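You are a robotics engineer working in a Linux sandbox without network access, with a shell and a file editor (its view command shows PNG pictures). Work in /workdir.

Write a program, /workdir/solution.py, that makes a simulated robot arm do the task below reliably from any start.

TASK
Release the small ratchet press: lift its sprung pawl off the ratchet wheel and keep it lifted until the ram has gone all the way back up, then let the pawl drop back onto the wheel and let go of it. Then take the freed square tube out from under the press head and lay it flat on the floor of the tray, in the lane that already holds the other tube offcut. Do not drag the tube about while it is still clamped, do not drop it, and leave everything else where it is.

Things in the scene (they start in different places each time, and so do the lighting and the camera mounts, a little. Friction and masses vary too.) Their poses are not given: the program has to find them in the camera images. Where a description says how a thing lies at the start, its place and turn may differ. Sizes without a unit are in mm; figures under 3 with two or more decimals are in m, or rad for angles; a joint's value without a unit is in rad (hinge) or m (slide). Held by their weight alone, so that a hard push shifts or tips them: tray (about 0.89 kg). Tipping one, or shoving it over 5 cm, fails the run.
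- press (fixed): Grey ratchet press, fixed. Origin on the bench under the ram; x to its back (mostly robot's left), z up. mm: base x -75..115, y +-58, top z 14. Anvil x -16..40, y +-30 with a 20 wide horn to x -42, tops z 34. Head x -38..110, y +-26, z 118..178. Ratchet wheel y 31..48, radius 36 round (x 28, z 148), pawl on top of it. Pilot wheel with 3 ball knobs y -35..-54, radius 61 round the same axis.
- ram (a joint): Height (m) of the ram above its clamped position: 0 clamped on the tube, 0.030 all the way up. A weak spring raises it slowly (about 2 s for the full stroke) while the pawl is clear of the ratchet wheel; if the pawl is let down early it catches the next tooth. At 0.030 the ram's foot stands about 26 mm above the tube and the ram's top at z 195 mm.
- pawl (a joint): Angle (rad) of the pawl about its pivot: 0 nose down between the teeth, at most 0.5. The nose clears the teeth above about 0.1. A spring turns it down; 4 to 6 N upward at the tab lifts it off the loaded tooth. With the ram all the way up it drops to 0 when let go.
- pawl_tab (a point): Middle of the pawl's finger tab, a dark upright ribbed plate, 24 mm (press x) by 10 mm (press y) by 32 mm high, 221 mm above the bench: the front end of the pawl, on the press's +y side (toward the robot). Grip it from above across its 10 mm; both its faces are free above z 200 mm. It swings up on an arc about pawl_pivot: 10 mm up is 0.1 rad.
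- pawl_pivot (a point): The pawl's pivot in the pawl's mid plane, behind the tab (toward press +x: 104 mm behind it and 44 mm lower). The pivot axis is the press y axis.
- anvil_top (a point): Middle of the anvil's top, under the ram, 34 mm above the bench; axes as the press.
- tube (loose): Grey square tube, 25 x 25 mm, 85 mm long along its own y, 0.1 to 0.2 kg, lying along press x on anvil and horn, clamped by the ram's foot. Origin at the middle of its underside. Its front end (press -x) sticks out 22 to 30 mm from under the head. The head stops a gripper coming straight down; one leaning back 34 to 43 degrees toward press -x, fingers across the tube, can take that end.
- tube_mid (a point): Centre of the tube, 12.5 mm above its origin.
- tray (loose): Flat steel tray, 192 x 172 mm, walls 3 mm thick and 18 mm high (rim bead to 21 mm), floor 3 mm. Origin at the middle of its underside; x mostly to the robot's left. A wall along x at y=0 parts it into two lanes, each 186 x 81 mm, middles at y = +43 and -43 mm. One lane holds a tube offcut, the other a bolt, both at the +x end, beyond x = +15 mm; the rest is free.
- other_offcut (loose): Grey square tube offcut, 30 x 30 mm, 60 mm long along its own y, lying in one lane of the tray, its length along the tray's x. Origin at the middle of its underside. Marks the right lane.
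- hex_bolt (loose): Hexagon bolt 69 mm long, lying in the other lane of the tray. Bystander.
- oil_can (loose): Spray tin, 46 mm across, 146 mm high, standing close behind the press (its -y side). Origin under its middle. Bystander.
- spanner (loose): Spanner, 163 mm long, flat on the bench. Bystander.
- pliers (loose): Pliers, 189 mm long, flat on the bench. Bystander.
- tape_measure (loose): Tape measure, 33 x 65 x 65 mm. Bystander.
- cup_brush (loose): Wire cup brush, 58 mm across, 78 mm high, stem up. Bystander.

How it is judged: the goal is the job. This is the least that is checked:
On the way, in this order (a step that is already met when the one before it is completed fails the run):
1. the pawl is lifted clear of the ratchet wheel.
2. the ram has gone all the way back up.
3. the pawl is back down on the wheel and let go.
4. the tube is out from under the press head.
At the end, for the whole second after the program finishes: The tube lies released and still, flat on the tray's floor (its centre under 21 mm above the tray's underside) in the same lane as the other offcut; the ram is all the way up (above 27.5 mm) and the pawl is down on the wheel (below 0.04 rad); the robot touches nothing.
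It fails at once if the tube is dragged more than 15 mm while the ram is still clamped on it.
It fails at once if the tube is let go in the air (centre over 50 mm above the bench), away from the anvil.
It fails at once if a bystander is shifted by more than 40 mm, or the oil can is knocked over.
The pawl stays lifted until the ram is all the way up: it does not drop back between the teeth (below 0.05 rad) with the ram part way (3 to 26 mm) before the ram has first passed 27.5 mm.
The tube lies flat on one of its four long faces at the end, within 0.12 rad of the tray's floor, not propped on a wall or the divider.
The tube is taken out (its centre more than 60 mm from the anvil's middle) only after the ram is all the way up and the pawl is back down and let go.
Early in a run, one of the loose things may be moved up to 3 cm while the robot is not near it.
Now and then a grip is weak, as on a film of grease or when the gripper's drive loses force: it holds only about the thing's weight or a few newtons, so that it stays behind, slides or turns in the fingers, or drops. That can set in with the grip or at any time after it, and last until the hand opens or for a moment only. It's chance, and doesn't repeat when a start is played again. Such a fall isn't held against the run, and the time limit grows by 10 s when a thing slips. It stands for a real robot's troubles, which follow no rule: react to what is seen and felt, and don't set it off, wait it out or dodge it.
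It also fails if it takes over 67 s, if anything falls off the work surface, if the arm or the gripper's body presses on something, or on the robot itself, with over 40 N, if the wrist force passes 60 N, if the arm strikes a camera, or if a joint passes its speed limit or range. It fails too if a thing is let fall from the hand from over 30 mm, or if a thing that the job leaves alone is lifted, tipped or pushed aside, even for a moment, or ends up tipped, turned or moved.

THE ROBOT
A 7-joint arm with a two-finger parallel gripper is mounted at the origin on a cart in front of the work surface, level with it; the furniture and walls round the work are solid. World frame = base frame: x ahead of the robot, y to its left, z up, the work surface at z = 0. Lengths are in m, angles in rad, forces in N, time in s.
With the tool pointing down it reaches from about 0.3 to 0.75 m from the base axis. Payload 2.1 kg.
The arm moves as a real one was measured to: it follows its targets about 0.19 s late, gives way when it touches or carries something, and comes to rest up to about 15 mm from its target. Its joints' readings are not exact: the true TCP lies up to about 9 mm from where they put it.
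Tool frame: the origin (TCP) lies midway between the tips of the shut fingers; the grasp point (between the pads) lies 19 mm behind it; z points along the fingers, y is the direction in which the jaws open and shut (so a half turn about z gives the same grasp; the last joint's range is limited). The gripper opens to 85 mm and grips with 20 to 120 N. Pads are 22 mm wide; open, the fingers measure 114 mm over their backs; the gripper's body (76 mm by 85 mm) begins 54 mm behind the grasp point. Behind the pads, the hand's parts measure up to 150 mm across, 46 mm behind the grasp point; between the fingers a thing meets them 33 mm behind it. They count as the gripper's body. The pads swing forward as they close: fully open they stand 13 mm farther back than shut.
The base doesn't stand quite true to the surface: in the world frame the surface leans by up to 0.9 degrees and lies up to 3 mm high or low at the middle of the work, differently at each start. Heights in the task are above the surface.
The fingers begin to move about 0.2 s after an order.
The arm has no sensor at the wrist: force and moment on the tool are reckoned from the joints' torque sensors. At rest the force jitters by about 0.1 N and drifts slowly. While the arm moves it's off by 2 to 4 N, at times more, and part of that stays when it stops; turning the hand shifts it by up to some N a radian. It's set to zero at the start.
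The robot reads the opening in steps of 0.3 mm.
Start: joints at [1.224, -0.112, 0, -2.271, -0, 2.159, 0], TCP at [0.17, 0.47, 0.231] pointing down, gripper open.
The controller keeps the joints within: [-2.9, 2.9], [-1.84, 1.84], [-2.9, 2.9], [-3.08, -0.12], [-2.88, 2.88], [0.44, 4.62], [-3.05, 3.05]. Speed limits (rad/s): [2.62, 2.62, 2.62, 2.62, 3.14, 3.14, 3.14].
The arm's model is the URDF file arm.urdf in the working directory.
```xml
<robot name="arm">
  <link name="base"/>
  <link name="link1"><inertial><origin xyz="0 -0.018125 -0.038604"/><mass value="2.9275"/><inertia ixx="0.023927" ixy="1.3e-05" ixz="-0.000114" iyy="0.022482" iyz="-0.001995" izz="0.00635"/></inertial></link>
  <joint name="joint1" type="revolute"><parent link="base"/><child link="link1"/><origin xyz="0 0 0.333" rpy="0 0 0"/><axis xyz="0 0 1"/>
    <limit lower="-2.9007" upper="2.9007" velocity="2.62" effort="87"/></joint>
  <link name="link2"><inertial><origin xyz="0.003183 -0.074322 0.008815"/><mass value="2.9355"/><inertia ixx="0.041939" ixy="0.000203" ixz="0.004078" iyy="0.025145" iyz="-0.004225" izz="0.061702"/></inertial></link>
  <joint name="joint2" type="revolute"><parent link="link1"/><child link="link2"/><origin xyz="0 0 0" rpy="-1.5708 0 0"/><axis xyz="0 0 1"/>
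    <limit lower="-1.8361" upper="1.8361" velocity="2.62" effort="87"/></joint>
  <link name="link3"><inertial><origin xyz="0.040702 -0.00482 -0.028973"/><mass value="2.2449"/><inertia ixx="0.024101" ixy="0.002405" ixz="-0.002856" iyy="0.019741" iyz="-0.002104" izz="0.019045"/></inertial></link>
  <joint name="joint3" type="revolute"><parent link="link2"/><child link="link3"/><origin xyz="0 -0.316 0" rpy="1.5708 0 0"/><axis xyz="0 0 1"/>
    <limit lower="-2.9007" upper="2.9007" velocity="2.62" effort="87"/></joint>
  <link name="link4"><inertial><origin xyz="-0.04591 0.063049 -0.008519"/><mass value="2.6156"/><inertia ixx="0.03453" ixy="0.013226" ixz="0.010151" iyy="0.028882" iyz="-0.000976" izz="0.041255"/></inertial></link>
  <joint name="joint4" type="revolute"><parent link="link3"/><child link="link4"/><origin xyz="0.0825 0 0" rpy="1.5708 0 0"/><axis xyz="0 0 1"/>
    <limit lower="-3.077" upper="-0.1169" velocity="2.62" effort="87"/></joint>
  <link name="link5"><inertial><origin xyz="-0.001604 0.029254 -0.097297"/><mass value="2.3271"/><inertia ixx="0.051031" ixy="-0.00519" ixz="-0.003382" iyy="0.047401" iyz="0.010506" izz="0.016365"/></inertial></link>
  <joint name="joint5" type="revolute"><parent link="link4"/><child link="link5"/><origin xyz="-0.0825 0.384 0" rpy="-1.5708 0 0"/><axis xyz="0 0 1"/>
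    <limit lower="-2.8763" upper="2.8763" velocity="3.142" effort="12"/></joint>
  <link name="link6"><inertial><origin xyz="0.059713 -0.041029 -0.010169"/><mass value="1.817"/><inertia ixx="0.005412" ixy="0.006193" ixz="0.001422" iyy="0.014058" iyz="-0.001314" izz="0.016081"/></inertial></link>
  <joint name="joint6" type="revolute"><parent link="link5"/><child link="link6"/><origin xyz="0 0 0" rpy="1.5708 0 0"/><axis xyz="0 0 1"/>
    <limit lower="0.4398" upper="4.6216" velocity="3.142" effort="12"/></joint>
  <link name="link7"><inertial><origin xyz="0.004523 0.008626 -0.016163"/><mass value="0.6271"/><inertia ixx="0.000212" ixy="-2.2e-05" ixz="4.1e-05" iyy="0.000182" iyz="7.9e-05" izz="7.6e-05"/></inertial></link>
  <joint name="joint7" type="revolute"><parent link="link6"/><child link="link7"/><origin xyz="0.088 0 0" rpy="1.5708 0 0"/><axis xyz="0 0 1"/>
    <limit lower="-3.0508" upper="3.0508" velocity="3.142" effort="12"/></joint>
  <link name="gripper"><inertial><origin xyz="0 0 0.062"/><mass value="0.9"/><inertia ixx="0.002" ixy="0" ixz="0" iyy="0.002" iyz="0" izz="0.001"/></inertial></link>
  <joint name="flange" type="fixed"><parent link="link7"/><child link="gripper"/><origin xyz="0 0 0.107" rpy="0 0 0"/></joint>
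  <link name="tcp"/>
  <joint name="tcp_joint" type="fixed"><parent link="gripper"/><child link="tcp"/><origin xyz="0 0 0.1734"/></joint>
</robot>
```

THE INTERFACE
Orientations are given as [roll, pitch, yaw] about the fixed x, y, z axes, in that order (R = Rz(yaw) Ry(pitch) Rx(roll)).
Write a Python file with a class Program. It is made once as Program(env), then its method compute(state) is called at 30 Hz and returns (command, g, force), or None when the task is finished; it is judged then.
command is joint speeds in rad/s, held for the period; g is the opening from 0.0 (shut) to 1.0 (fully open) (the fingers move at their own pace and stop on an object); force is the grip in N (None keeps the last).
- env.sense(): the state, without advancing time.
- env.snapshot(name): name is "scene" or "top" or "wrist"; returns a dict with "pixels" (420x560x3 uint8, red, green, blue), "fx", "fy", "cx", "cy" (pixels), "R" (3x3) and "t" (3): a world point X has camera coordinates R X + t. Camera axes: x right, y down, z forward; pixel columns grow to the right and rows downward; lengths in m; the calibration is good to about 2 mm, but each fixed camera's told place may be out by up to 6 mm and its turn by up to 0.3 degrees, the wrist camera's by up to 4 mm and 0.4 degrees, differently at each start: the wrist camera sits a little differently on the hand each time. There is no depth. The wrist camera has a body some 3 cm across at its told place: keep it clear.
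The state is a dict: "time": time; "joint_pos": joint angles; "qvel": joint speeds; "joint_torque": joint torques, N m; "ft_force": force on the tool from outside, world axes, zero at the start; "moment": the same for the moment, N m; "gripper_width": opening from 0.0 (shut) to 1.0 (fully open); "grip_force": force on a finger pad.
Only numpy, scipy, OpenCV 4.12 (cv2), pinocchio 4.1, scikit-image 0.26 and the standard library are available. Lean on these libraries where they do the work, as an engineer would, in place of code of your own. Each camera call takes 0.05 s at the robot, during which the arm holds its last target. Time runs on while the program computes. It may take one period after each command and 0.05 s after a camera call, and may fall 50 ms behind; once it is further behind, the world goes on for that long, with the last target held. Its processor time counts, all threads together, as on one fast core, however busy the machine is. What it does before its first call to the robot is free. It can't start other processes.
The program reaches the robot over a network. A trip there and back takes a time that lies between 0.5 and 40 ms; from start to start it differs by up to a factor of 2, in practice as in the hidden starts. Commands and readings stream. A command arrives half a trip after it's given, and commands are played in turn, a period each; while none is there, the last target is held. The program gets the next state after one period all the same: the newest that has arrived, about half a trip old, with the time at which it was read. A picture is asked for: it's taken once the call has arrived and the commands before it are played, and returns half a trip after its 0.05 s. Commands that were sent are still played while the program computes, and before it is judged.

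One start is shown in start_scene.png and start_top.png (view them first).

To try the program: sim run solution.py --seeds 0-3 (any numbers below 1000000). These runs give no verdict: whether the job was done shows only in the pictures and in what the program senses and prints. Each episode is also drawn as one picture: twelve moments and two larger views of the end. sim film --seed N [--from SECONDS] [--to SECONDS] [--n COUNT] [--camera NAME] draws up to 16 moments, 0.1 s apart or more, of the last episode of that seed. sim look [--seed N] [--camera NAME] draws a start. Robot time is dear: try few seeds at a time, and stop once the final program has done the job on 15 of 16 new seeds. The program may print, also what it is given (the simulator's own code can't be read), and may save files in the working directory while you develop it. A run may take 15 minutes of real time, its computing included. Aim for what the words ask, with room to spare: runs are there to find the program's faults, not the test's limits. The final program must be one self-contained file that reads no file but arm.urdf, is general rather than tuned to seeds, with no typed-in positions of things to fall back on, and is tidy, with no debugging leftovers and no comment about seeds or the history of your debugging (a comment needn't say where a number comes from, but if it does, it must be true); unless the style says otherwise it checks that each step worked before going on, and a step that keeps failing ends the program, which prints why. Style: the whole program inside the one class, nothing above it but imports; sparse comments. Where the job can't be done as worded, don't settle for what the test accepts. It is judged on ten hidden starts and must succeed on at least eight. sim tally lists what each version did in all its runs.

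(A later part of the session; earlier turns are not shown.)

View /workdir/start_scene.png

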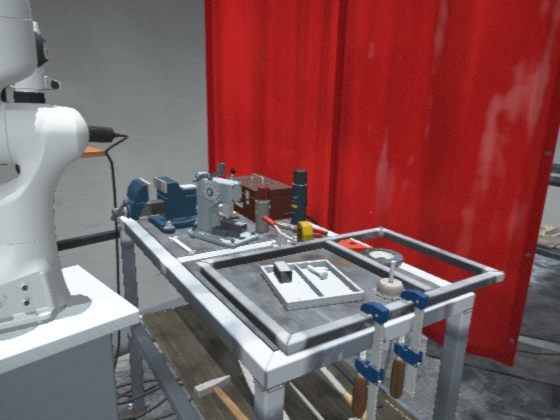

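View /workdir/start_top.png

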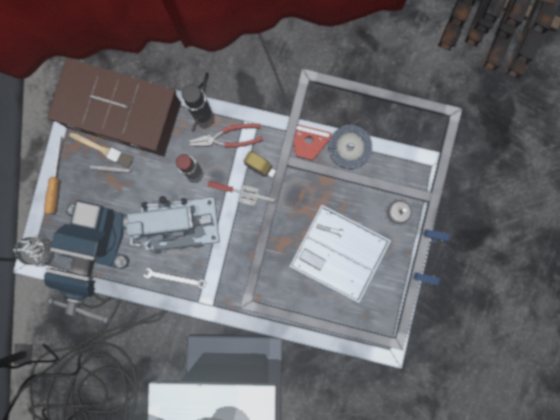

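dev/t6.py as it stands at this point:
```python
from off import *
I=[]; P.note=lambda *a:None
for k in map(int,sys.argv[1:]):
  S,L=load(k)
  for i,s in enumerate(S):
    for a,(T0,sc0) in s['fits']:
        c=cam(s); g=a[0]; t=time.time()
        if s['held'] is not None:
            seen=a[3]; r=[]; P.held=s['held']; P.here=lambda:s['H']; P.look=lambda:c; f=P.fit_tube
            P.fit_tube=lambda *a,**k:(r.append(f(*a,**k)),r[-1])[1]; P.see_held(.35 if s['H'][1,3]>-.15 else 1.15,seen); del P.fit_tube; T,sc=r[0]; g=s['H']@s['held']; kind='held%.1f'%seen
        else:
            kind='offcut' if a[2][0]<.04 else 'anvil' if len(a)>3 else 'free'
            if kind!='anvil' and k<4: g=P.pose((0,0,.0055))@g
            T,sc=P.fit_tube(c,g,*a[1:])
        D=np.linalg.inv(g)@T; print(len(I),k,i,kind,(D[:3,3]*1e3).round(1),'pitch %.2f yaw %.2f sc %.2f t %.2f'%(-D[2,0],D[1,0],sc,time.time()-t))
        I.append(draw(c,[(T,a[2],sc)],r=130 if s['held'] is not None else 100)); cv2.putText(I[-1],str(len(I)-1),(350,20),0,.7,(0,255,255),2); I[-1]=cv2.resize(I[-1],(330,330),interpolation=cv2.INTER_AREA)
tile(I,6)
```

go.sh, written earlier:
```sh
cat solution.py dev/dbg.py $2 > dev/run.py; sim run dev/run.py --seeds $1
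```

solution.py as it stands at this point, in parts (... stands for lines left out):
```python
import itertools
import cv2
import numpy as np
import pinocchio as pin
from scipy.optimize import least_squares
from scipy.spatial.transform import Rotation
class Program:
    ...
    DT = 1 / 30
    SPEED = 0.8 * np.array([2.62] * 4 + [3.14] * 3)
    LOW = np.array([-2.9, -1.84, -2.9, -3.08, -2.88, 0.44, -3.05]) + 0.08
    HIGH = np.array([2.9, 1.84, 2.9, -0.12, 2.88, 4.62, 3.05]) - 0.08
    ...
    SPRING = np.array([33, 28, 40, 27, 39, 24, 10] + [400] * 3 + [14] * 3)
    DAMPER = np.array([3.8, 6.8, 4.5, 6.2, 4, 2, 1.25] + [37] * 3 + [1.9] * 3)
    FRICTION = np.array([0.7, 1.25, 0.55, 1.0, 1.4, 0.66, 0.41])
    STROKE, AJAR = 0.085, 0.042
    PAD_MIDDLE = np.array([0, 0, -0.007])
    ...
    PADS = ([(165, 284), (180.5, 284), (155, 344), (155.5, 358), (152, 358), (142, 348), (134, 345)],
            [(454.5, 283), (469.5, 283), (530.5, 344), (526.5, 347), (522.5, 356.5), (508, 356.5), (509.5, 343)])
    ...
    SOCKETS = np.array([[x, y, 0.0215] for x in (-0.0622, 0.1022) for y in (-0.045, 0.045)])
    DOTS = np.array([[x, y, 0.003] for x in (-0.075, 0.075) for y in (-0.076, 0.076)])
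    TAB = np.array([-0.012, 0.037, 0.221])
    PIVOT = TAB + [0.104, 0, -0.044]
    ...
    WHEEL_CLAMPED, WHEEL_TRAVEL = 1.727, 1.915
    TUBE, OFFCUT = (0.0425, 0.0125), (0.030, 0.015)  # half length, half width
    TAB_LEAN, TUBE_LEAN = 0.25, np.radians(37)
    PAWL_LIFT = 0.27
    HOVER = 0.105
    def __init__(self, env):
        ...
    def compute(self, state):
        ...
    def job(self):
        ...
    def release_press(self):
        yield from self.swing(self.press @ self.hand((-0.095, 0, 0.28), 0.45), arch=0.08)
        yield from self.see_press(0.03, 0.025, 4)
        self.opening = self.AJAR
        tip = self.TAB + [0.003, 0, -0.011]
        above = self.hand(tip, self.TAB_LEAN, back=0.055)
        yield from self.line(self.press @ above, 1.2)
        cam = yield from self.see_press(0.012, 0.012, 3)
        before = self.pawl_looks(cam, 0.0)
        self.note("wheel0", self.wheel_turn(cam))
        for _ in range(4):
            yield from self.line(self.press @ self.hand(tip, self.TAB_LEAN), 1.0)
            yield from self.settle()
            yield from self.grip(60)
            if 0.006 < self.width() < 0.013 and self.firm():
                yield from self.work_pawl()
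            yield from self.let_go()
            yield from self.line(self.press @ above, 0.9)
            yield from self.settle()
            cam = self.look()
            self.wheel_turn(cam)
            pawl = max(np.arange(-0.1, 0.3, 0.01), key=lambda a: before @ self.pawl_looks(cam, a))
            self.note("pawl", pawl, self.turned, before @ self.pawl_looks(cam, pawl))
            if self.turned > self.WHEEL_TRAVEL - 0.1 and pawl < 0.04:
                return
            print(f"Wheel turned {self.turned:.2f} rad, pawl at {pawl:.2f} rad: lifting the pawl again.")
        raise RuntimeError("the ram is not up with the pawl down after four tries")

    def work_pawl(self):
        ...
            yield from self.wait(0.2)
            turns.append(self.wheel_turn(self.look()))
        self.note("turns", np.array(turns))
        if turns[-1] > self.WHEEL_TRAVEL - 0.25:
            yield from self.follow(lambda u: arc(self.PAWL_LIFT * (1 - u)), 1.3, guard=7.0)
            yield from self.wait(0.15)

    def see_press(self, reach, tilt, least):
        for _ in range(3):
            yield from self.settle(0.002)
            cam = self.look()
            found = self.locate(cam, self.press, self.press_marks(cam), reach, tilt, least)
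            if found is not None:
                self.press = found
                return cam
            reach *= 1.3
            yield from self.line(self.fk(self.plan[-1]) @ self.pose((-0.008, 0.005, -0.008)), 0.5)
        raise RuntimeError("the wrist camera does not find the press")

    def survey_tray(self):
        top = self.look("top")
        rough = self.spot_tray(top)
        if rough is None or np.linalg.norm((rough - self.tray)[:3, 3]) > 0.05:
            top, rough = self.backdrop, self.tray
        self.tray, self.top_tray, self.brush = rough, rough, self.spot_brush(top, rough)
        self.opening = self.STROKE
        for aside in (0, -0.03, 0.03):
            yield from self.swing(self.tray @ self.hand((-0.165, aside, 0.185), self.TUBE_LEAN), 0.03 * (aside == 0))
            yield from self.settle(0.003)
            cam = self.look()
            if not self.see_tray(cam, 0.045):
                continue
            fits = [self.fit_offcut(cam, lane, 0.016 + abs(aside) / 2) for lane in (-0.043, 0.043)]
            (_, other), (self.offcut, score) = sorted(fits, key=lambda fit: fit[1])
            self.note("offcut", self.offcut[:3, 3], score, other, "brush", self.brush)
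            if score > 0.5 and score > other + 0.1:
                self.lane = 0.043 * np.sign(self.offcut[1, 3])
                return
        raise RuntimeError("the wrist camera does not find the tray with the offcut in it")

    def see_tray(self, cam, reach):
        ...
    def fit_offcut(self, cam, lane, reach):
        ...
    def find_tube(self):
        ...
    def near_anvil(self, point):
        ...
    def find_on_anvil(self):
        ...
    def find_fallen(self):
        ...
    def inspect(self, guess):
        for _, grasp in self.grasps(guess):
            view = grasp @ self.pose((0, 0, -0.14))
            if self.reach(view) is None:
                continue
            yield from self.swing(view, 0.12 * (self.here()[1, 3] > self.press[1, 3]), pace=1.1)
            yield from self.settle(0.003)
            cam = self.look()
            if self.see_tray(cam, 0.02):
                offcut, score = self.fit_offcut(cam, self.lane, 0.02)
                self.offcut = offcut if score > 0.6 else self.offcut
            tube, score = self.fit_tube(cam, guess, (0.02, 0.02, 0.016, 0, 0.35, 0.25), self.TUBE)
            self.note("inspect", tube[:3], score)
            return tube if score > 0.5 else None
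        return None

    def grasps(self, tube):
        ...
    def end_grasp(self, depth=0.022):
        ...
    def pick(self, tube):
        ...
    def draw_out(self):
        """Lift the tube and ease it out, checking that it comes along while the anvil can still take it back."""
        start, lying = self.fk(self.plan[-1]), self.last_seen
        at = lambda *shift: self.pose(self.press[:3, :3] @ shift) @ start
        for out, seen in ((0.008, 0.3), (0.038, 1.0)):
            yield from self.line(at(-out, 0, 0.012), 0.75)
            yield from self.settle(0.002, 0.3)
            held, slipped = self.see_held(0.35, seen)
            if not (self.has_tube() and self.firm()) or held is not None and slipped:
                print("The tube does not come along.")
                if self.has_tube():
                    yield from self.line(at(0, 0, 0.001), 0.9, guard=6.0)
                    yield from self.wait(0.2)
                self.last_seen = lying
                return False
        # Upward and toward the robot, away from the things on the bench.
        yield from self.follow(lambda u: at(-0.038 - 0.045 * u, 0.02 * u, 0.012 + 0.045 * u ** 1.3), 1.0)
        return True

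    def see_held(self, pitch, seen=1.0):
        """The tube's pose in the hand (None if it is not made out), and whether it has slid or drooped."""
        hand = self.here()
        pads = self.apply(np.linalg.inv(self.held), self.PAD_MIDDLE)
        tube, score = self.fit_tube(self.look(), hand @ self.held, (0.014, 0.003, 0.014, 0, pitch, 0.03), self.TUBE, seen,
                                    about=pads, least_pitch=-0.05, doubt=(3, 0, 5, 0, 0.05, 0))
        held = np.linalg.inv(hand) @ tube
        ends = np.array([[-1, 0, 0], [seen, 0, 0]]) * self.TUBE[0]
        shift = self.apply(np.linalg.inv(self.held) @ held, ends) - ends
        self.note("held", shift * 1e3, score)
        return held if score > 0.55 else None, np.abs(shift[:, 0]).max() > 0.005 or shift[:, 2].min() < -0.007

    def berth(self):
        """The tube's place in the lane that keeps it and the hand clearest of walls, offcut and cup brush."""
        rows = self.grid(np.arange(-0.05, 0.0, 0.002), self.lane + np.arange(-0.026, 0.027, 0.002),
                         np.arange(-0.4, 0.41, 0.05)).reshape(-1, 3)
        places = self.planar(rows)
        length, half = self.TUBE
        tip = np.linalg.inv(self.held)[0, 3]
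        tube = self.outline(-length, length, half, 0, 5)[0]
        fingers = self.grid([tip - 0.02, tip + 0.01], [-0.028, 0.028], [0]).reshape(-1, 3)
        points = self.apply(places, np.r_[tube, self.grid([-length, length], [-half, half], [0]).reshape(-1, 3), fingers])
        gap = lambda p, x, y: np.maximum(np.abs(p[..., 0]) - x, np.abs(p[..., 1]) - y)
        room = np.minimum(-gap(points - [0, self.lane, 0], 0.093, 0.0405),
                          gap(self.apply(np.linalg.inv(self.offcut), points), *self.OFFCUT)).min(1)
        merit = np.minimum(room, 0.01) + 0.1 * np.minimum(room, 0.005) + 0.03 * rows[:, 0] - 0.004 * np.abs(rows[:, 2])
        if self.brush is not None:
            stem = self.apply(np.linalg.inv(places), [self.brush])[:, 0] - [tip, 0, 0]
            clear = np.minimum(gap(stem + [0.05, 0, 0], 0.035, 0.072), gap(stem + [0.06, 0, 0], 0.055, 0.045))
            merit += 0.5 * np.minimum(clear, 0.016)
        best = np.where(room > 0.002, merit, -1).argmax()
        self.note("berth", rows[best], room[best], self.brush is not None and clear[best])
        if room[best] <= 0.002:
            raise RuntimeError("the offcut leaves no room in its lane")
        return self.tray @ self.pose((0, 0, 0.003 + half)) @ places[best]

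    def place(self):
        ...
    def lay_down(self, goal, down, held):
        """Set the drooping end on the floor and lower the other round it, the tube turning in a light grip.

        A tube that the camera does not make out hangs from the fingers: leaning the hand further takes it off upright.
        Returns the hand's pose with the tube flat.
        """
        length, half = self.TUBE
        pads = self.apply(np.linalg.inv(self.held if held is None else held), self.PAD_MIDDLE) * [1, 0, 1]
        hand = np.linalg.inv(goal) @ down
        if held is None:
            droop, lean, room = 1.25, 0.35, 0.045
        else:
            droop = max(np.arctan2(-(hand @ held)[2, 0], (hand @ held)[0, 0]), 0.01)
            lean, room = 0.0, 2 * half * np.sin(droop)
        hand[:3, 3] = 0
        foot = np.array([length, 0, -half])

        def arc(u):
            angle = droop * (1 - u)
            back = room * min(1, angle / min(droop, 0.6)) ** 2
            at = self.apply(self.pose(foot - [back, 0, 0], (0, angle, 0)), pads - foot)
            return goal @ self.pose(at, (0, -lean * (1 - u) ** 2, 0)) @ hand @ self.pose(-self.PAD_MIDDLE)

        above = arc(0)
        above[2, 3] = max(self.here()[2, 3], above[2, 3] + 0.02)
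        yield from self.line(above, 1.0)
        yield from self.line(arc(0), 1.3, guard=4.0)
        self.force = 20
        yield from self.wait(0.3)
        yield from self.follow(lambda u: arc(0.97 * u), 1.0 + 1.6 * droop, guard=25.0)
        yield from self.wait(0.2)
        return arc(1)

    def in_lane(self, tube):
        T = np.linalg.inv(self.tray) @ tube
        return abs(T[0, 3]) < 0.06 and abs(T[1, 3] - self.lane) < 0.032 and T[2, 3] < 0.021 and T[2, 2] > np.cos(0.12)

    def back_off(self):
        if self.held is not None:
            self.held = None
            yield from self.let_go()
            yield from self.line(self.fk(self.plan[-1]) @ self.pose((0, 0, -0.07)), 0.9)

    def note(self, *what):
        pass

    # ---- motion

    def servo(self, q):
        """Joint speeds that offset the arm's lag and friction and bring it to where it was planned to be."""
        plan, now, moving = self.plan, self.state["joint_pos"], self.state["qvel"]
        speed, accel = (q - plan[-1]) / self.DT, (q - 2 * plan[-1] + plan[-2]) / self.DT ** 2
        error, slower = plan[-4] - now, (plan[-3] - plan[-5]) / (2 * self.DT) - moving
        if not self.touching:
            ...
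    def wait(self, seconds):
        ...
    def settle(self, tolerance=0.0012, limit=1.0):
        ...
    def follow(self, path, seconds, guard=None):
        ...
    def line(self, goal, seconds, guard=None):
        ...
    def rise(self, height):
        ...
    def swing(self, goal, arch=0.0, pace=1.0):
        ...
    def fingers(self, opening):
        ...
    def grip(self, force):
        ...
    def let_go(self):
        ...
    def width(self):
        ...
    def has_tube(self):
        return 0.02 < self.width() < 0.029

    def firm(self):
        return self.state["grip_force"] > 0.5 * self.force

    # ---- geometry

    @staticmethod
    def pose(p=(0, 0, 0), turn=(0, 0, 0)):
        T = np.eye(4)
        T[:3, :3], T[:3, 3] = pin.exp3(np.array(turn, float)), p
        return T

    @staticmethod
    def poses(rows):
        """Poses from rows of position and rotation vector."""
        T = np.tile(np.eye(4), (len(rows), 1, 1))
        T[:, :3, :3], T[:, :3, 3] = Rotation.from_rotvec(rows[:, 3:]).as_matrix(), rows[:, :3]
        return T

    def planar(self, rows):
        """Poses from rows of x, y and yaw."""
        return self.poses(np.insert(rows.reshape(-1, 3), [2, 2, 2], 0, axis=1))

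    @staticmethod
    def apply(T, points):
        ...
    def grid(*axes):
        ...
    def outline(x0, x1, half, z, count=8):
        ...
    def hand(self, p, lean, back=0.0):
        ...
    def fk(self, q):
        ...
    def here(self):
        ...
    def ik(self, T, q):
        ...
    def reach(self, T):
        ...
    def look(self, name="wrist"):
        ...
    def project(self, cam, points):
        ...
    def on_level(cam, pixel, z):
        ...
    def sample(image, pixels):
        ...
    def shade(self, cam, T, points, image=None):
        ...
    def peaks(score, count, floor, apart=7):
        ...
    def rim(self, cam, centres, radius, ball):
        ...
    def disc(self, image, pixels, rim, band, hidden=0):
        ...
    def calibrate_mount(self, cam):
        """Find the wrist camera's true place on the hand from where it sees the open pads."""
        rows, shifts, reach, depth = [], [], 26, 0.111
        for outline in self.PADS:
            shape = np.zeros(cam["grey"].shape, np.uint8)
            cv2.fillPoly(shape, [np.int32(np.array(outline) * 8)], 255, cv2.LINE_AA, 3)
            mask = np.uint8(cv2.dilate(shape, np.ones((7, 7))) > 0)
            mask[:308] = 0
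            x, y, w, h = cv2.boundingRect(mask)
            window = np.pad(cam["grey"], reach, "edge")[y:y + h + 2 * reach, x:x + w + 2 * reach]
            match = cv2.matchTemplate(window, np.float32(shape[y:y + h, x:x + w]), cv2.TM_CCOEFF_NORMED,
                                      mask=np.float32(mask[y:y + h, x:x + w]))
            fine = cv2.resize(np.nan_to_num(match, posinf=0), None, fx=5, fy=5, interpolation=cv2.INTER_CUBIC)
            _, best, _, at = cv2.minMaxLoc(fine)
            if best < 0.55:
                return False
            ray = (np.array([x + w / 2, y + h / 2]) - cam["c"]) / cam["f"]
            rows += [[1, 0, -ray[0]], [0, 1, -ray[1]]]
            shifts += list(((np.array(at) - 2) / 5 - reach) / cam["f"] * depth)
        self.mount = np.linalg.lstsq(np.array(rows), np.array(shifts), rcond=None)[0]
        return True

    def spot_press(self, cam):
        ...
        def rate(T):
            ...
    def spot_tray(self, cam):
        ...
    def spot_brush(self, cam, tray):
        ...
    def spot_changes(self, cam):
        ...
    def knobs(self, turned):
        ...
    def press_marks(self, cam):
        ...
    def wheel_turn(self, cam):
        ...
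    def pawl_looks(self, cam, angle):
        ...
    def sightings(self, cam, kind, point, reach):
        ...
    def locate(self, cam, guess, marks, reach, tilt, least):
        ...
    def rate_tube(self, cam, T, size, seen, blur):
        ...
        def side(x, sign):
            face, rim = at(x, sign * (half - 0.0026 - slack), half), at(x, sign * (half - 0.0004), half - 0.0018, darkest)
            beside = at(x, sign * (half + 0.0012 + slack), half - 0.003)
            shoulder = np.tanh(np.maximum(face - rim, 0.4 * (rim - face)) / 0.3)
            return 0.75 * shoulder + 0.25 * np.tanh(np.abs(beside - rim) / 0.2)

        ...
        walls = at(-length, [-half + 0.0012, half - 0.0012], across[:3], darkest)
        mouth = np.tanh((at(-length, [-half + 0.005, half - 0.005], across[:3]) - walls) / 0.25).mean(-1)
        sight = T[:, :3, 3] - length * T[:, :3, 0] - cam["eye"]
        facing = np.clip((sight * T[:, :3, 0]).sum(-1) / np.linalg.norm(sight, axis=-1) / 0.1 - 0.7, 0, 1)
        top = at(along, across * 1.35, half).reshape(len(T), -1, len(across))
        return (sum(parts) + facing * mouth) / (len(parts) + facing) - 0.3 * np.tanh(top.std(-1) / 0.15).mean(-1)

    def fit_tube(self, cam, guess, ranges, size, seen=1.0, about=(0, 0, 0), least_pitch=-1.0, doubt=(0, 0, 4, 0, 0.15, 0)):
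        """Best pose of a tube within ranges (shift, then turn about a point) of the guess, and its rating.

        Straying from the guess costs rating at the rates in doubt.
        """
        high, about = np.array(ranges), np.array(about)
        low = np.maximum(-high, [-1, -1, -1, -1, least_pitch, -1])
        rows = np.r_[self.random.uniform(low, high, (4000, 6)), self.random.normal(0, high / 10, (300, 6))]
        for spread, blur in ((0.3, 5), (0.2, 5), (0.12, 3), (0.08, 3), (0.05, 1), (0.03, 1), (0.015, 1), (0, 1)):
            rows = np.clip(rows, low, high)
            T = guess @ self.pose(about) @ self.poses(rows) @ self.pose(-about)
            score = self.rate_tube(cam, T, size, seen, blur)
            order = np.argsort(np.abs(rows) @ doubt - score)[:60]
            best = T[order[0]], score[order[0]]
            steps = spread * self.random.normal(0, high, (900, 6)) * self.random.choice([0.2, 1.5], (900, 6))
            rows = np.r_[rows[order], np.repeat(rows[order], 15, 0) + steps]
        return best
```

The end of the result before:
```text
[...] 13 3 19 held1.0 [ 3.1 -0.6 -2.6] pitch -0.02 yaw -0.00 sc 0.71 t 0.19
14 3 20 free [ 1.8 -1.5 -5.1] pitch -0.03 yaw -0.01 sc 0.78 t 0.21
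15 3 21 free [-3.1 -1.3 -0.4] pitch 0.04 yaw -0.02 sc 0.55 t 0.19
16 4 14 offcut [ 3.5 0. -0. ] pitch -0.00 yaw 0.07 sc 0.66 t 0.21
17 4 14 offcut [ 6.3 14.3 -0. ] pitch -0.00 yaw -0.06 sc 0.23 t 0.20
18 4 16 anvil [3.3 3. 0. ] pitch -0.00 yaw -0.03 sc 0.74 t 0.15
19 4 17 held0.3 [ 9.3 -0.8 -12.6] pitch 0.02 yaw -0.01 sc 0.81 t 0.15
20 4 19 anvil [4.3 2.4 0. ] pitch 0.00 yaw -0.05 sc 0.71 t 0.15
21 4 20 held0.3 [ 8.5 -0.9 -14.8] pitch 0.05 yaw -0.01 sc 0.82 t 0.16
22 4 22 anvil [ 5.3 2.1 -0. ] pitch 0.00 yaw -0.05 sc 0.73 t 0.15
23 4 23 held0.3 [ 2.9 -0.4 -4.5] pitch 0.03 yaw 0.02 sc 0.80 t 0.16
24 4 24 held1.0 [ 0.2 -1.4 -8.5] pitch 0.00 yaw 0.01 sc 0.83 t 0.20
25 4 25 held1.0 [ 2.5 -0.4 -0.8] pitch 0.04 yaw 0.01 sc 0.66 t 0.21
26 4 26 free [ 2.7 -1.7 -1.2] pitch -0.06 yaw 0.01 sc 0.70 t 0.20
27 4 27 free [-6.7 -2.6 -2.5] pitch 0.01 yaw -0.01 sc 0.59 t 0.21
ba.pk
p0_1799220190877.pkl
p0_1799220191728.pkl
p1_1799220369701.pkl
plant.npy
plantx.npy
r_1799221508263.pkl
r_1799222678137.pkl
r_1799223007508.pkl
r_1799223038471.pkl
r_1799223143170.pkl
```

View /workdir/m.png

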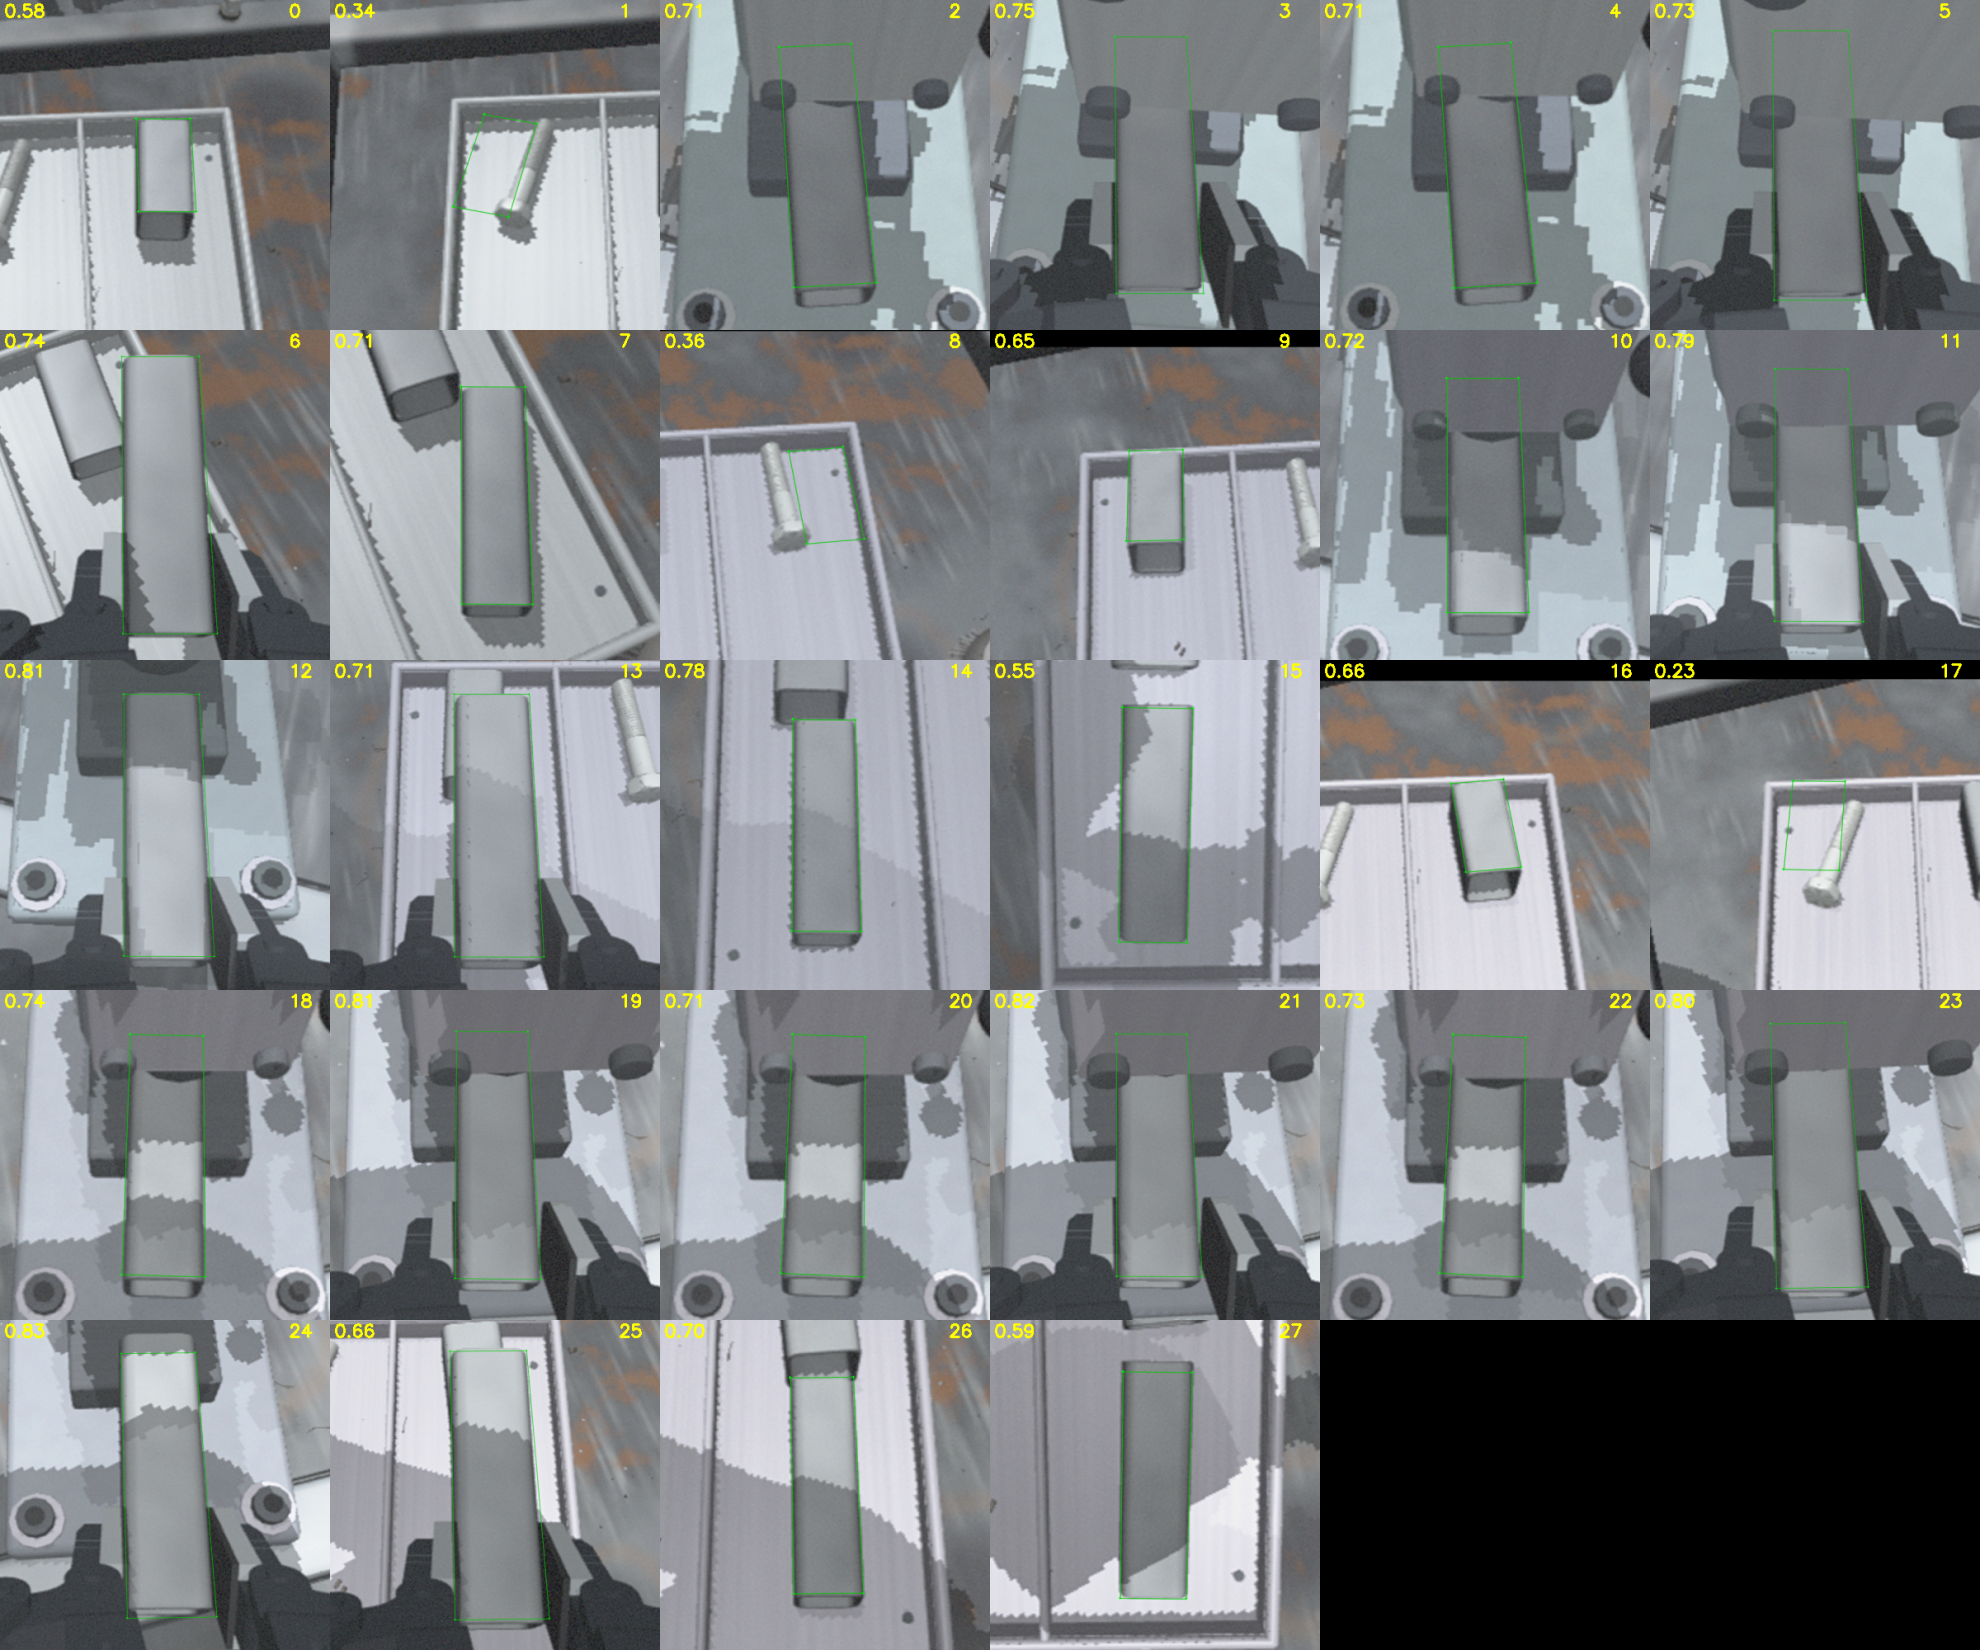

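```bash
cd /workdir; sed -i 's/ and k<4//' dev/t6.py; sed -i 's/(half - 0.0026 - slack), half), at(x, sign \* (half - 0.0004)/(half - 0.003 - slack), half), at(x, sign * (half - 0.0008)/; s/half + 0.0012 + slack/half + 0.0009 + slack/; s/doubt=(3, 0, 5, 0, 0.05, 0)/doubt=(3, 0, 7, 0, 0.08, 0)/' solution.py; OMP_NUM_THREADS=1 python3 dev/t6.py 1 3 4 | sed 's/  */ /g'
```

```text
0 1 14 offcut [-2.4 -1.1 0. ] pitch 0.00 yaw -0.05 sc 0.58 t 0.22
1 1 14 offcut [-11.3 16. 0. ] pitch 0.00 yaw -0.23 sc 0.33 t 0.20
2 1 16 anvil [6.9 3.1 0. ] pitch 0.00 yaw 0.07 sc 0.74 t 0.15
3 1 17 held0.3 [-2.2 -0.3 -5.9] pitch 0.05 yaw -0.02 sc 0.69 t 0.17
4 1 19 anvil [6.3 4.7 0. ] pitch -0.00 yaw 0.07 sc 0.74 t 0.16
5 1 20 held0.3 [-0.6 -0.5 -0.6] pitch 0.02 yaw 0.00 sc 0.70 t 0.15
6 1 21 held1.0 [ 1.4 -0.3 1.2] pitch -0.05 yaw -0.00 sc 0.76 t 0.21
7 1 22 free [ 0.5 -3. -2. ] pitch 0.00 yaw 0.00 sc 0.72 t 0.21
8 3 14 offcut [-16. -16. 0.] pitch 0.00 yaw 0.03 sc 0.36 t 0.21
9 3 14 offcut [1.3 1.6 0. ] pitch 0.00 yaw -0.04 sc 0.69 t 0.20
10 3 16 anvil [9.3 0.8 0. ] pitch 0.00 yaw 0.00 sc 0.74 t 0.23
11 3 17 held0.3 [ 2.1 -0.3 -0.4] pitch 0.02 yaw -0.00 sc 0.78 t 0.24
12 3 18 held1.0 [ 2.2 -0.5 -0.5] pitch 0.02 yaw -0.00 sc 0.81 t 0.20
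13 3 19 held1.0 [ 2.3 -0.5 -0.2] pitch 0.01 yaw -0.01 sc 0.74 t 0.20
14 3 20 free [ 0.6 -1.5 -2. ] pitch -0.01 yaw -0.01 sc 0.80 t 0.20
15 3 21 free [-2.3 -1.3 2.3] pitch 0.09 yaw -0.02 sc 0.64 t 0.21
16 4 14 offcut [-0.8 1. 0. ] pitch -0.00 yaw 0.07 sc 0.67 t 0.22
17 4 14 offcut [ 2. 13.7 0. ] pitch -0.00 yaw -0.06 sc 0.25 t 0.19
18 4 16 anvil [3.2 3.3 0. ] pitch -0.00 yaw -0.02 sc 0.78 t 0.14
19 4 17 held0.3 [ 8.3 -0.2 -6.5] pitch 0.04 yaw -0.01 sc 0.78 t 0.16
20 4 19 anvil [4.4 2.7 0. ] pitch 0.00 yaw -0.04 sc 0.75 t 0.16
21 4 20 held0.3 [ 7.9 -0.3 -6.7] pitch 0.04 yaw -0.01 sc 0.79 t 0.15
22 4 22 anvil [ 5.3 1.8 -0. ] pitch 0.00 yaw -0.06 sc 0.77 t 0.17
23 4 23 held0.3 [ 2.5 -0.6 -1. ] pitch 0.04 yaw -0.00 sc 0.79 t 0.21
24 4 24 held1.0 [1.4 0. 0.8] pitch -0.03 yaw 0.01 sc 0.78 t 0.23
25 4 25 held1.0 [ 2.5 -0.3 -1. ] pitch 0.04 yaw 0.01 sc 0.70 t 0.18
26 4 26 free [ 0.7 -1.3 -0.5] pitch -0.01 yaw 0.01 sc 0.73 t 0.17
27 4 27 free [-3.2 -2. 0.3] pitch 0.07 yaw -0.02 sc 0.67 t 0.18
```

```bash
cd /workdir; python3 - <<'E'
exec(open('dev/ed.py').read())
between("        above = self.hand(tip","    def see_press",'''        yield from self.line(self.press @ self.hand(tip, self.TAB_LEAN, back=0.055), 1.2)
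        before = self.pawl_looks((yield from self.see_press(0.012, 0.012, 3)), 0.0)
        above = self.fk(self.plan[-1])
        for _ in range(5):
            yield from self.line(self.press @ self.hand(tip, self.TAB_LEAN), 1.0)
            yield from self.settle()
            yield from self.grip(60)
            seated = 0.006 < self.width() < 0.013 and self.firm() and (yield from self.work_pawl())
            yield from self.let_go()
            yield from self.line(above, 0.9)
            yield from self.settle()
            cam = self.look()
            ram_up = self.wheel_turn(cam) > self.WHEEL_TRAVEL - 0.1
            pawl = max(np.arange(-0.1, 0.3, 0.01), key=lambda angle: before @ self.pawl_looks(cam, angle))
            self.note("pawl", pawl, self.turned, before @ self.pawl_looks(cam, pawl), seated)
            if ram_up and (seated or pawl < 0.04):
                return
            print("The pawl is not down." if ram_up else "The ram is not all the way up.")
        raise RuntimeError("the ram is not up with the pawl down after five tries")

    def work_pawl(self):
        """Hold the pawl up until the pilot wheel stands still. Returns whether it was then led right back down."""
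        pivot = self.press @ self.pose(self.PIVOT)
        grasp = np.linalg.inv(pivot) @ self.fk(self.plan[-1])
        arc = lambda angle: pivot @ self.pose(turn=(0, angle, 0)) @ grasp
        yield from self.follow(lambda u: arc(self.PAWL_LIFT * u), 1.0)
        turns = []
        while len(turns) < 3 or (np.ptp(turns[-3:]) > 0.025 and len(turns) < 20):
            yield from self.wait(0.2)
            turns.append(self.wheel_turn(self.look()))
        self.note("turns", np.array(turns), self.state["grip_force"])
        if turns[-1] < self.WHEEL_TRAVEL - 0.25:
            return False
        blocked = yield from self.follow(lambda u: arc(self.PAWL_LIFT * (1 - u)), 1.3, guard=7.0)
        yield from self.wait(0.15)
        return not blocked and self.firm()

''')
between("    def in_lane","    def back_off",'''    def in_lane(self, tube):
        """Whether the tube lies low and level, within the lane's walls and beside the offcut."""
        T = np.linalg.inv(self.tray) @ tube
        return T[2, 3] < 0.021 and T[2, 2] > np.cos(0.15) and self.room(self.apply(T, self.footprint())) > -0.004

    def footprint(self):
        length, half = self.TUBE
        corners = self.grid([-length, length], [-half, half], [0]).reshape(-1, 3)
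        return np.r_[corners, self.outline(-length, length, half, 0, 5)[0]]

    def room(self, points):
        """Least distance in plan from points in the tray's frame to the lane's walls and the offcut."""
        walls = -self.outside(points - [0, self.lane, 0], 0.093, 0.0405)
        return np.minimum(walls, self.outside(self.apply(np.linalg.inv(self.offcut), points), *self.OFFCUT)).min(-1)

''')
between("        length, half = self.TUBE\n        tip","        merit = ",'''        tip = np.linalg.inv(self.held)[0, 3]
        fingers = self.grid([tip - 0.02, tip + 0.01], [-0.028, 0.028], [0]).reshape(-1, 3)
        room = self.room(self.apply(places, np.r_[self.footprint(), fingers]))
''')
rep("clear = np.minimum(gap(stem + [0.05, 0, 0], 0.035, 0.072), gap(stem + [0.06, 0, 0], 0.055, 0.045))","clear = np.minimum(self.outside(stem + [0.05, 0, 0], 0.035, 0.072),\n                               self.outside(stem + [0.06, 0, 0], 0.055, 0.045))")
rep("0.003 + half)) @ places[best]","0.003 + self.TUBE[1])) @ places[best]")
rep('''    @staticmethod
    def outline''','''    @staticmethod
    def outside(points, half_x, half_y):
        """How far points lie outside a rectangle round the origin, in plan."""
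        return np.maximum(np.abs(points[..., 0]) - half_x, np.abs(points[..., 1]) - half_y)

    @staticmethod
    def outline''')
rep("if score > 0.5 and score > other + 0.1:","if score > 0.45 and score > other + 0.1:")
rep("offcut if score > 0.6 else","offcut if score > 0.5 else")
rep("((0.008, 0.3), (0.038, 1.0))","((0.01, 0.3), (0.038, 1.0))")
rep("np.abs(shift[:, 0]).max() > 0.005","np.abs(shift[:, 0]).max() > 0.006")
rep("doubt=(0, 0, 4, 0, 0.15, 0)","doubt=(0, 0, 4, 0, 0.25, 0)")
save()
E
cat >> dev/dbg.py <<'E'
    def in_lane(s,tube):
        r=Base.in_lane(s,tube)
        if r:
            c=s.look(); T=Base.locate(s,c,s.tray,[('dot',p) for p in s.DOTS],.01,.01,3)
            if T is not None: print('   true place',(np.linalg.inv(T)@tube)[:3,3])
        return r
    def has_tube(s):
        f=s.state['grip_force']<.5*s.force and s.opening==0
        if s.held is not None and f!=getattr(s,'wk',False): print(f"{s.state['time']:.2f} weak={f} w={s.width()*1e3:.1f} f={s.state['grip_force']:.0f}"); s.wk=f
        return Base.has_tube(s)
E
sed -i 's/^cat solution.py.*/cat solution.py dev\/dbg.py $2 > dev\/run.py; sim run dev\/run.py --seeds $1 | cut -c1-230/' dev/go.sh; bash dev/go.sh 3,6,7 2>&1 || true
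```

```text
seed 3: ran (31.67 s, 0.42 s of it while the program computed)
  peaks (forces smoothed over 0.04 s; joint_speed as a share of its limit): {'wrist_N': 6.51, 'joint_speed': 0.5}
  printed:
    0.0 #0 press 1.713
    0.0 #0 tray 0.922
    2.6 #2 locate 6 [5, 4, 3, 1, 0] [0.952 0.99  0.997 0.786 0.806] [0.061 0.016 0.031 0.18  0.115] [ -3.989  -3.488  -1.433 -32.227  14.987  -2.614]
    4.1 #3 locate 6 [5, 3, 2, 1, 0] [0.795 0.977 0.712 0.882 0.825] [1.232 0.166 1.107 1.122 1.559] [ 3.31  -2.965  2.966  4.75   2.978 -7.822]
    4.1 #3 locate 6 [5, 3, 2, 1] [0.795 0.977 0.712 0.882] [0.841 0.129 1.22  0.247] [ 3.491 -3.264  3.433  0.557 -1.44  -0.673]
    9.0 #11 turns [0.852 1.192 1.428 1.672 1.9   1.944 1.932 1.952] 63.664
    12.3 #12 pawl -0.000 1.908 0.965 True
    12.3 #13 tray 0.931
    12.3 #13 brush 0.512
    14.6 #14 locate 4 [3, 2, 1, 0] [0.959 0.957 0.966 0.971] [0.237 0.134 0.185 0.1  ] [ -6.619   5.222  -5.678 -25.183  13.486  45.17 ]
    14.6 #14 offcut [0.055 0.044 0.018] 0.605 0.251 brush None
    16.7 #15 locate 6 [5, 1, 0] [0.992 0.874 0.911] [0.015 0.016 0.017] [-1.654  7.208 -4.093 -2.464  0.696  3.577]
    17.9 #16 locate 6 [5, 1, 0] [0.993 0.807 0.896] [0.026 0.091 0.071] [ 2.215 -0.738  0.782  0.101  0.491  2.306]
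    17.9 #16 anvil [[ 1.    -0.005 -0.    -0.018] [ 0.005  1.     0.    -0.002] [ 0.    -0.     1.     0.046]] 0.715
    21.3 #17 held [[-1.09  -0.299  2.239] [-1.649 -1.312 -5.538]] 0.769
    22.3 #18 held [[ 1.861 -0.595 -0.271] [ 1.85  -1.662 -1.06 ]] 0.769
    23.4 #18 berth [-0.03   0.041 -0.   ] 0.010 False
    25.0 #19 held [[ 2.691 -0.382  1.552] [ 2.502 -1.708 -3.948]] 0.706
    27.4 #19 guard 0.722 [-3.094 -3.464 -2.884 -3.1   -3.239 -3.24  -3.156 -3.131 -3.011 -2.749 -2.772 -2.81  -2.841 -3.066 -2.994 -2.937 -2.748 -3.056 -3.02  -2.751  8.813 -2.823 -0.294 -1.022  1.422  1.858]
    27.4 #19 touch [-0.101 -1.186  2.717]
    30.3 #20 placed [[ 1.     0.019 -0.016 -0.03 ] [-0.019  1.     0.     0.039] [ 0.016  0.     1.     0.015]] 0.719
    30.3 #21 locate 4 [3, 2, 1, 0] [0.972 0.965 0.972 0.901] [0.155 0.058 0.133 0.087] [ 3.539 -1.258  3.107 -6.065  3.743  4.334]
       true place [-0.034  0.04   0.012]
    Done at 30.3 s.
    data/r_1799223421674.pkl
seed 6: ran (32.35 s, 0.57 s of it while the program computed)
  peaks (forces smoothed over 0.04 s; joint_speed as a share of its limit): {'wrist_N': 8.47, 'joint_speed': 0.48}
  printed:
    0.0 #0 press 1.977
    0.0 #0 tray 0.888
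    2.6 #2 locate 6 [5, 4, 3, 1, 0] [0.989 0.998 0.999 0.949 0.94 ] [0.095 0.075 0.022 0.136 0.16 ] [-9.268 -3.954  3.214 -6.379 21.923 23.683]
    4.1 #3 locate 6 [5, 3, 2, 1, 0] [0.76  0.98  0.952 0.934 0.9  ] [0.055 0.049 0.769 1.691 1.672] [ 1.854 -2.07   7.281 -8.255  0.825 -3.584]
    4.1 #3 locate 6 [5, 3, 2, 0] [0.76  0.98  0.952 0.9  ] [0.266 0.065 0.154 0.175] [  1.264  -1.047  10.085 -10.716   4.692  -5.245]
    9.0 #11 turns [0.884 1.216 1.524 1.736 1.948 2.008 2.012 2.008] 64.658
    12.3 #12 pawl -0.000 1.924 0.979 True
    12.3 #13 tray 0.892
    12.3 #13 brush 0.853
    14.7 #14 locate 4 [3, 2, 1, 0] [0.982 0.967 0.983 0.981] [0.092 0.014 0.098 0.063] [-7.676  5.446  0.836 -5.932 27.094 13.511]
    14.7 #14 offcut [ 0.052 -0.043  0.018] 0.674 0.242 brush [-0.041 -0.16   0.02 ]
    17.0 #15 locate 6 [5, 1, 0] [0.992 0.964 0.961] [0.023 0.038 0.075] [  1.002   5.096 -10.856   3.733  -2.765   7.89 ]
    18.1 #16 locate 6 [5, 1, 0] [0.987 0.958 0.95 ] [0.081 0.123 0.179] [ 2.02  -0.816  0.963  2.68  -3.59   3.003]
    18.1 #16 anvil [[ 0.999  0.041  0.    -0.019] [-0.041  0.999  0.     0.002] [-0.     0.     1.     0.046]] 0.812
    21.5 #17 held [[ 1.972 -0.483 -0.233] [ 1.964 -0.214  0.667]] 0.781
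    22.5 #18 held [[ 2.418 -0.137  0.248] [ 2.405 -1.08  -0.871]] 0.790
    23.7 #18 berth [-0.032 -0.045 -0.   ] 0.010 0.043
    25.5 #19 held [[ 2.165 -0.205  0.216] [ 2.134 -0.718 -2.009]] 0.681
    28.1 #19 guard 0.806 [-1.38  -1.483 -1.236 -1.255 -1.212 -1.132 -1.079 -1.03  -0.914 -0.954 -1.1   -1.321 -1.385 -1.234 -1.289 -1.089 -1.223 -1.433 -1.435 -1.365 -1.277 -1.485  7.732 -1.195  1.172  0.427  2.373  3.089  2.863]
    28.1 #19 touch [-0.183 -0.936  1.191]
    30.9 #20 placed [[ 1.     0.009 -0.007 -0.032] [-0.009  1.     0.    -0.047] [ 0.007  0.     1.     0.015]] 0.791
    30.9 #21 locate 4 [3, 2, 1, 0] [0.988 0.985 0.982 0.981] [0.2   0.095 0.161 0.077] [ 0.377 -1.961  1.62  -3.937 -0.763  2.005]
       true place [-0.033 -0.045  0.013]
    Done at 30.9 s.
    data/r_1799223430951.pkl
seed 7: ran (32.36 s, 0.47 s of it while the program computed)
  peaks (forces smoothed over 0.04 s; joint_speed as a share of its limit): {'wrist_N': 9.37, 'joint_speed': 0.6}
  printed:
    0.0 #0 press 1.942
    0.0 #0 tray 0.845
    2.7 #2 locate 6 [5, 4, 3, 1, 0] [0.997 0.998 0.997 0.883 0.875] [0.082 0.16  0.102 0.196 0.328] [ -9.242  -6.011   6.04  -29.386   6.48   31.086]
    4.2 #3 locate 6 [5, 3, 2, 1, 0] [0.851 0.994 0.948 0.899 0.807] [0.82  0.162 0.288 1.452 2.239] [ 3.162 -1.849  3.473  4.431  1.635 -6.595]
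    4.2 #3 locate 6 [5, 3, 2, 1] [0.851 0.994 0.948 0.899] [0.438 0.089 0.317 0.242] [ 3.474 -2.413  2.723  3.403 -4.143  2.242]
    9.1 #11 turns [0.844 1.12  1.38  1.624 1.852 1.936 1.932 1.936] 64.629
    12.3 #12 pawl -0.000 1.916 0.953 True
    12.3 #13 tray 0.846
    12.3 #13 brush 0.524
    14.7 #14 locate 4 [3, 2, 1, 0] [0.964 0.969 0.974 0.976] [0.139 0.098 0.069 0.011] [-13.119   2.793  -2.872 -21.044  17.154  -2.97 ]
    14.7 #14 offcut [0.05  0.045 0.018] 0.752 0.243 brush None
    17.2 #15 locate 6 [5, 1, 0] [0.999 0.946 0.951] [0.065 0.095 0.122] [-2.212  7.732 -3.984 -8.775  7.091 -3.473]
    18.4 #16 locate 5 [4, 1, 0] [0.998 0.927 0.921] [0.026 0.04  0.073] [ 2.261  0.079  1.245  1.588 -0.796  3.728]
    18.4 #16 anvil [[ 1.     0.025 -0.    -0.02 ] [-0.025  1.     0.    -0.003] [ 0.     0.     1.     0.047]] 0.790
    21.7 #17 held [[ 2.288 -0.685  0.212] [ 2.273 -0.798 -1.051]] 0.788
    22.7 #18 held [[ 2.722 -0.755 -0.255] [ 2.72  -0.217 -0.119]] 0.776
    23.8 #18 berth [-0.034  0.041 -0.   ] 0.010 False
    25.6 #19 held [[ 2.704 -0.661 -0.244] [ 2.695  0.01   0.786]] 0.707
    28.1 #19 guard 0.750 [-1.739 -2.062 -1.888 -1.787 -1.901 -1.863 -1.675 -1.9   -1.863 -1.851 -2.098 -2.039 -1.915 -1.788 -1.841 -1.686 -1.85  -1.859 -1.478 -1.381 -1.331 -1.07  -0.628  1.082  0.807  2.237  4.018]
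    28.1 #19 touch [-0.279 -0.9    1.791]
    30.9 #20 placed [[ 1.    -0.001 -0.003 -0.034] [ 0.001  1.    -0.     0.039] [ 0.003 -0.     1.     0.015]] 0.705
    30.9 #21 locate 4 [3, 2, 1, 0] [0.977 0.975 0.957 0.934] [0.01  0.025 0.009 0.012] [ 3.18   0.019  2.658 -1.56  -1.938  6.646]
       true place [-0.037  0.04   0.013]
    Done at 30.9 s.
    data/r_1799223439786.pkl
seed 3 drawn, picture: /workdir/pics/film_12_3.png
seed 6 drawn, picture: /workdir/pics/film_12_6.png
seed 7 drawn, picture: /workdir/pics/film_12_7.png
3 run
```

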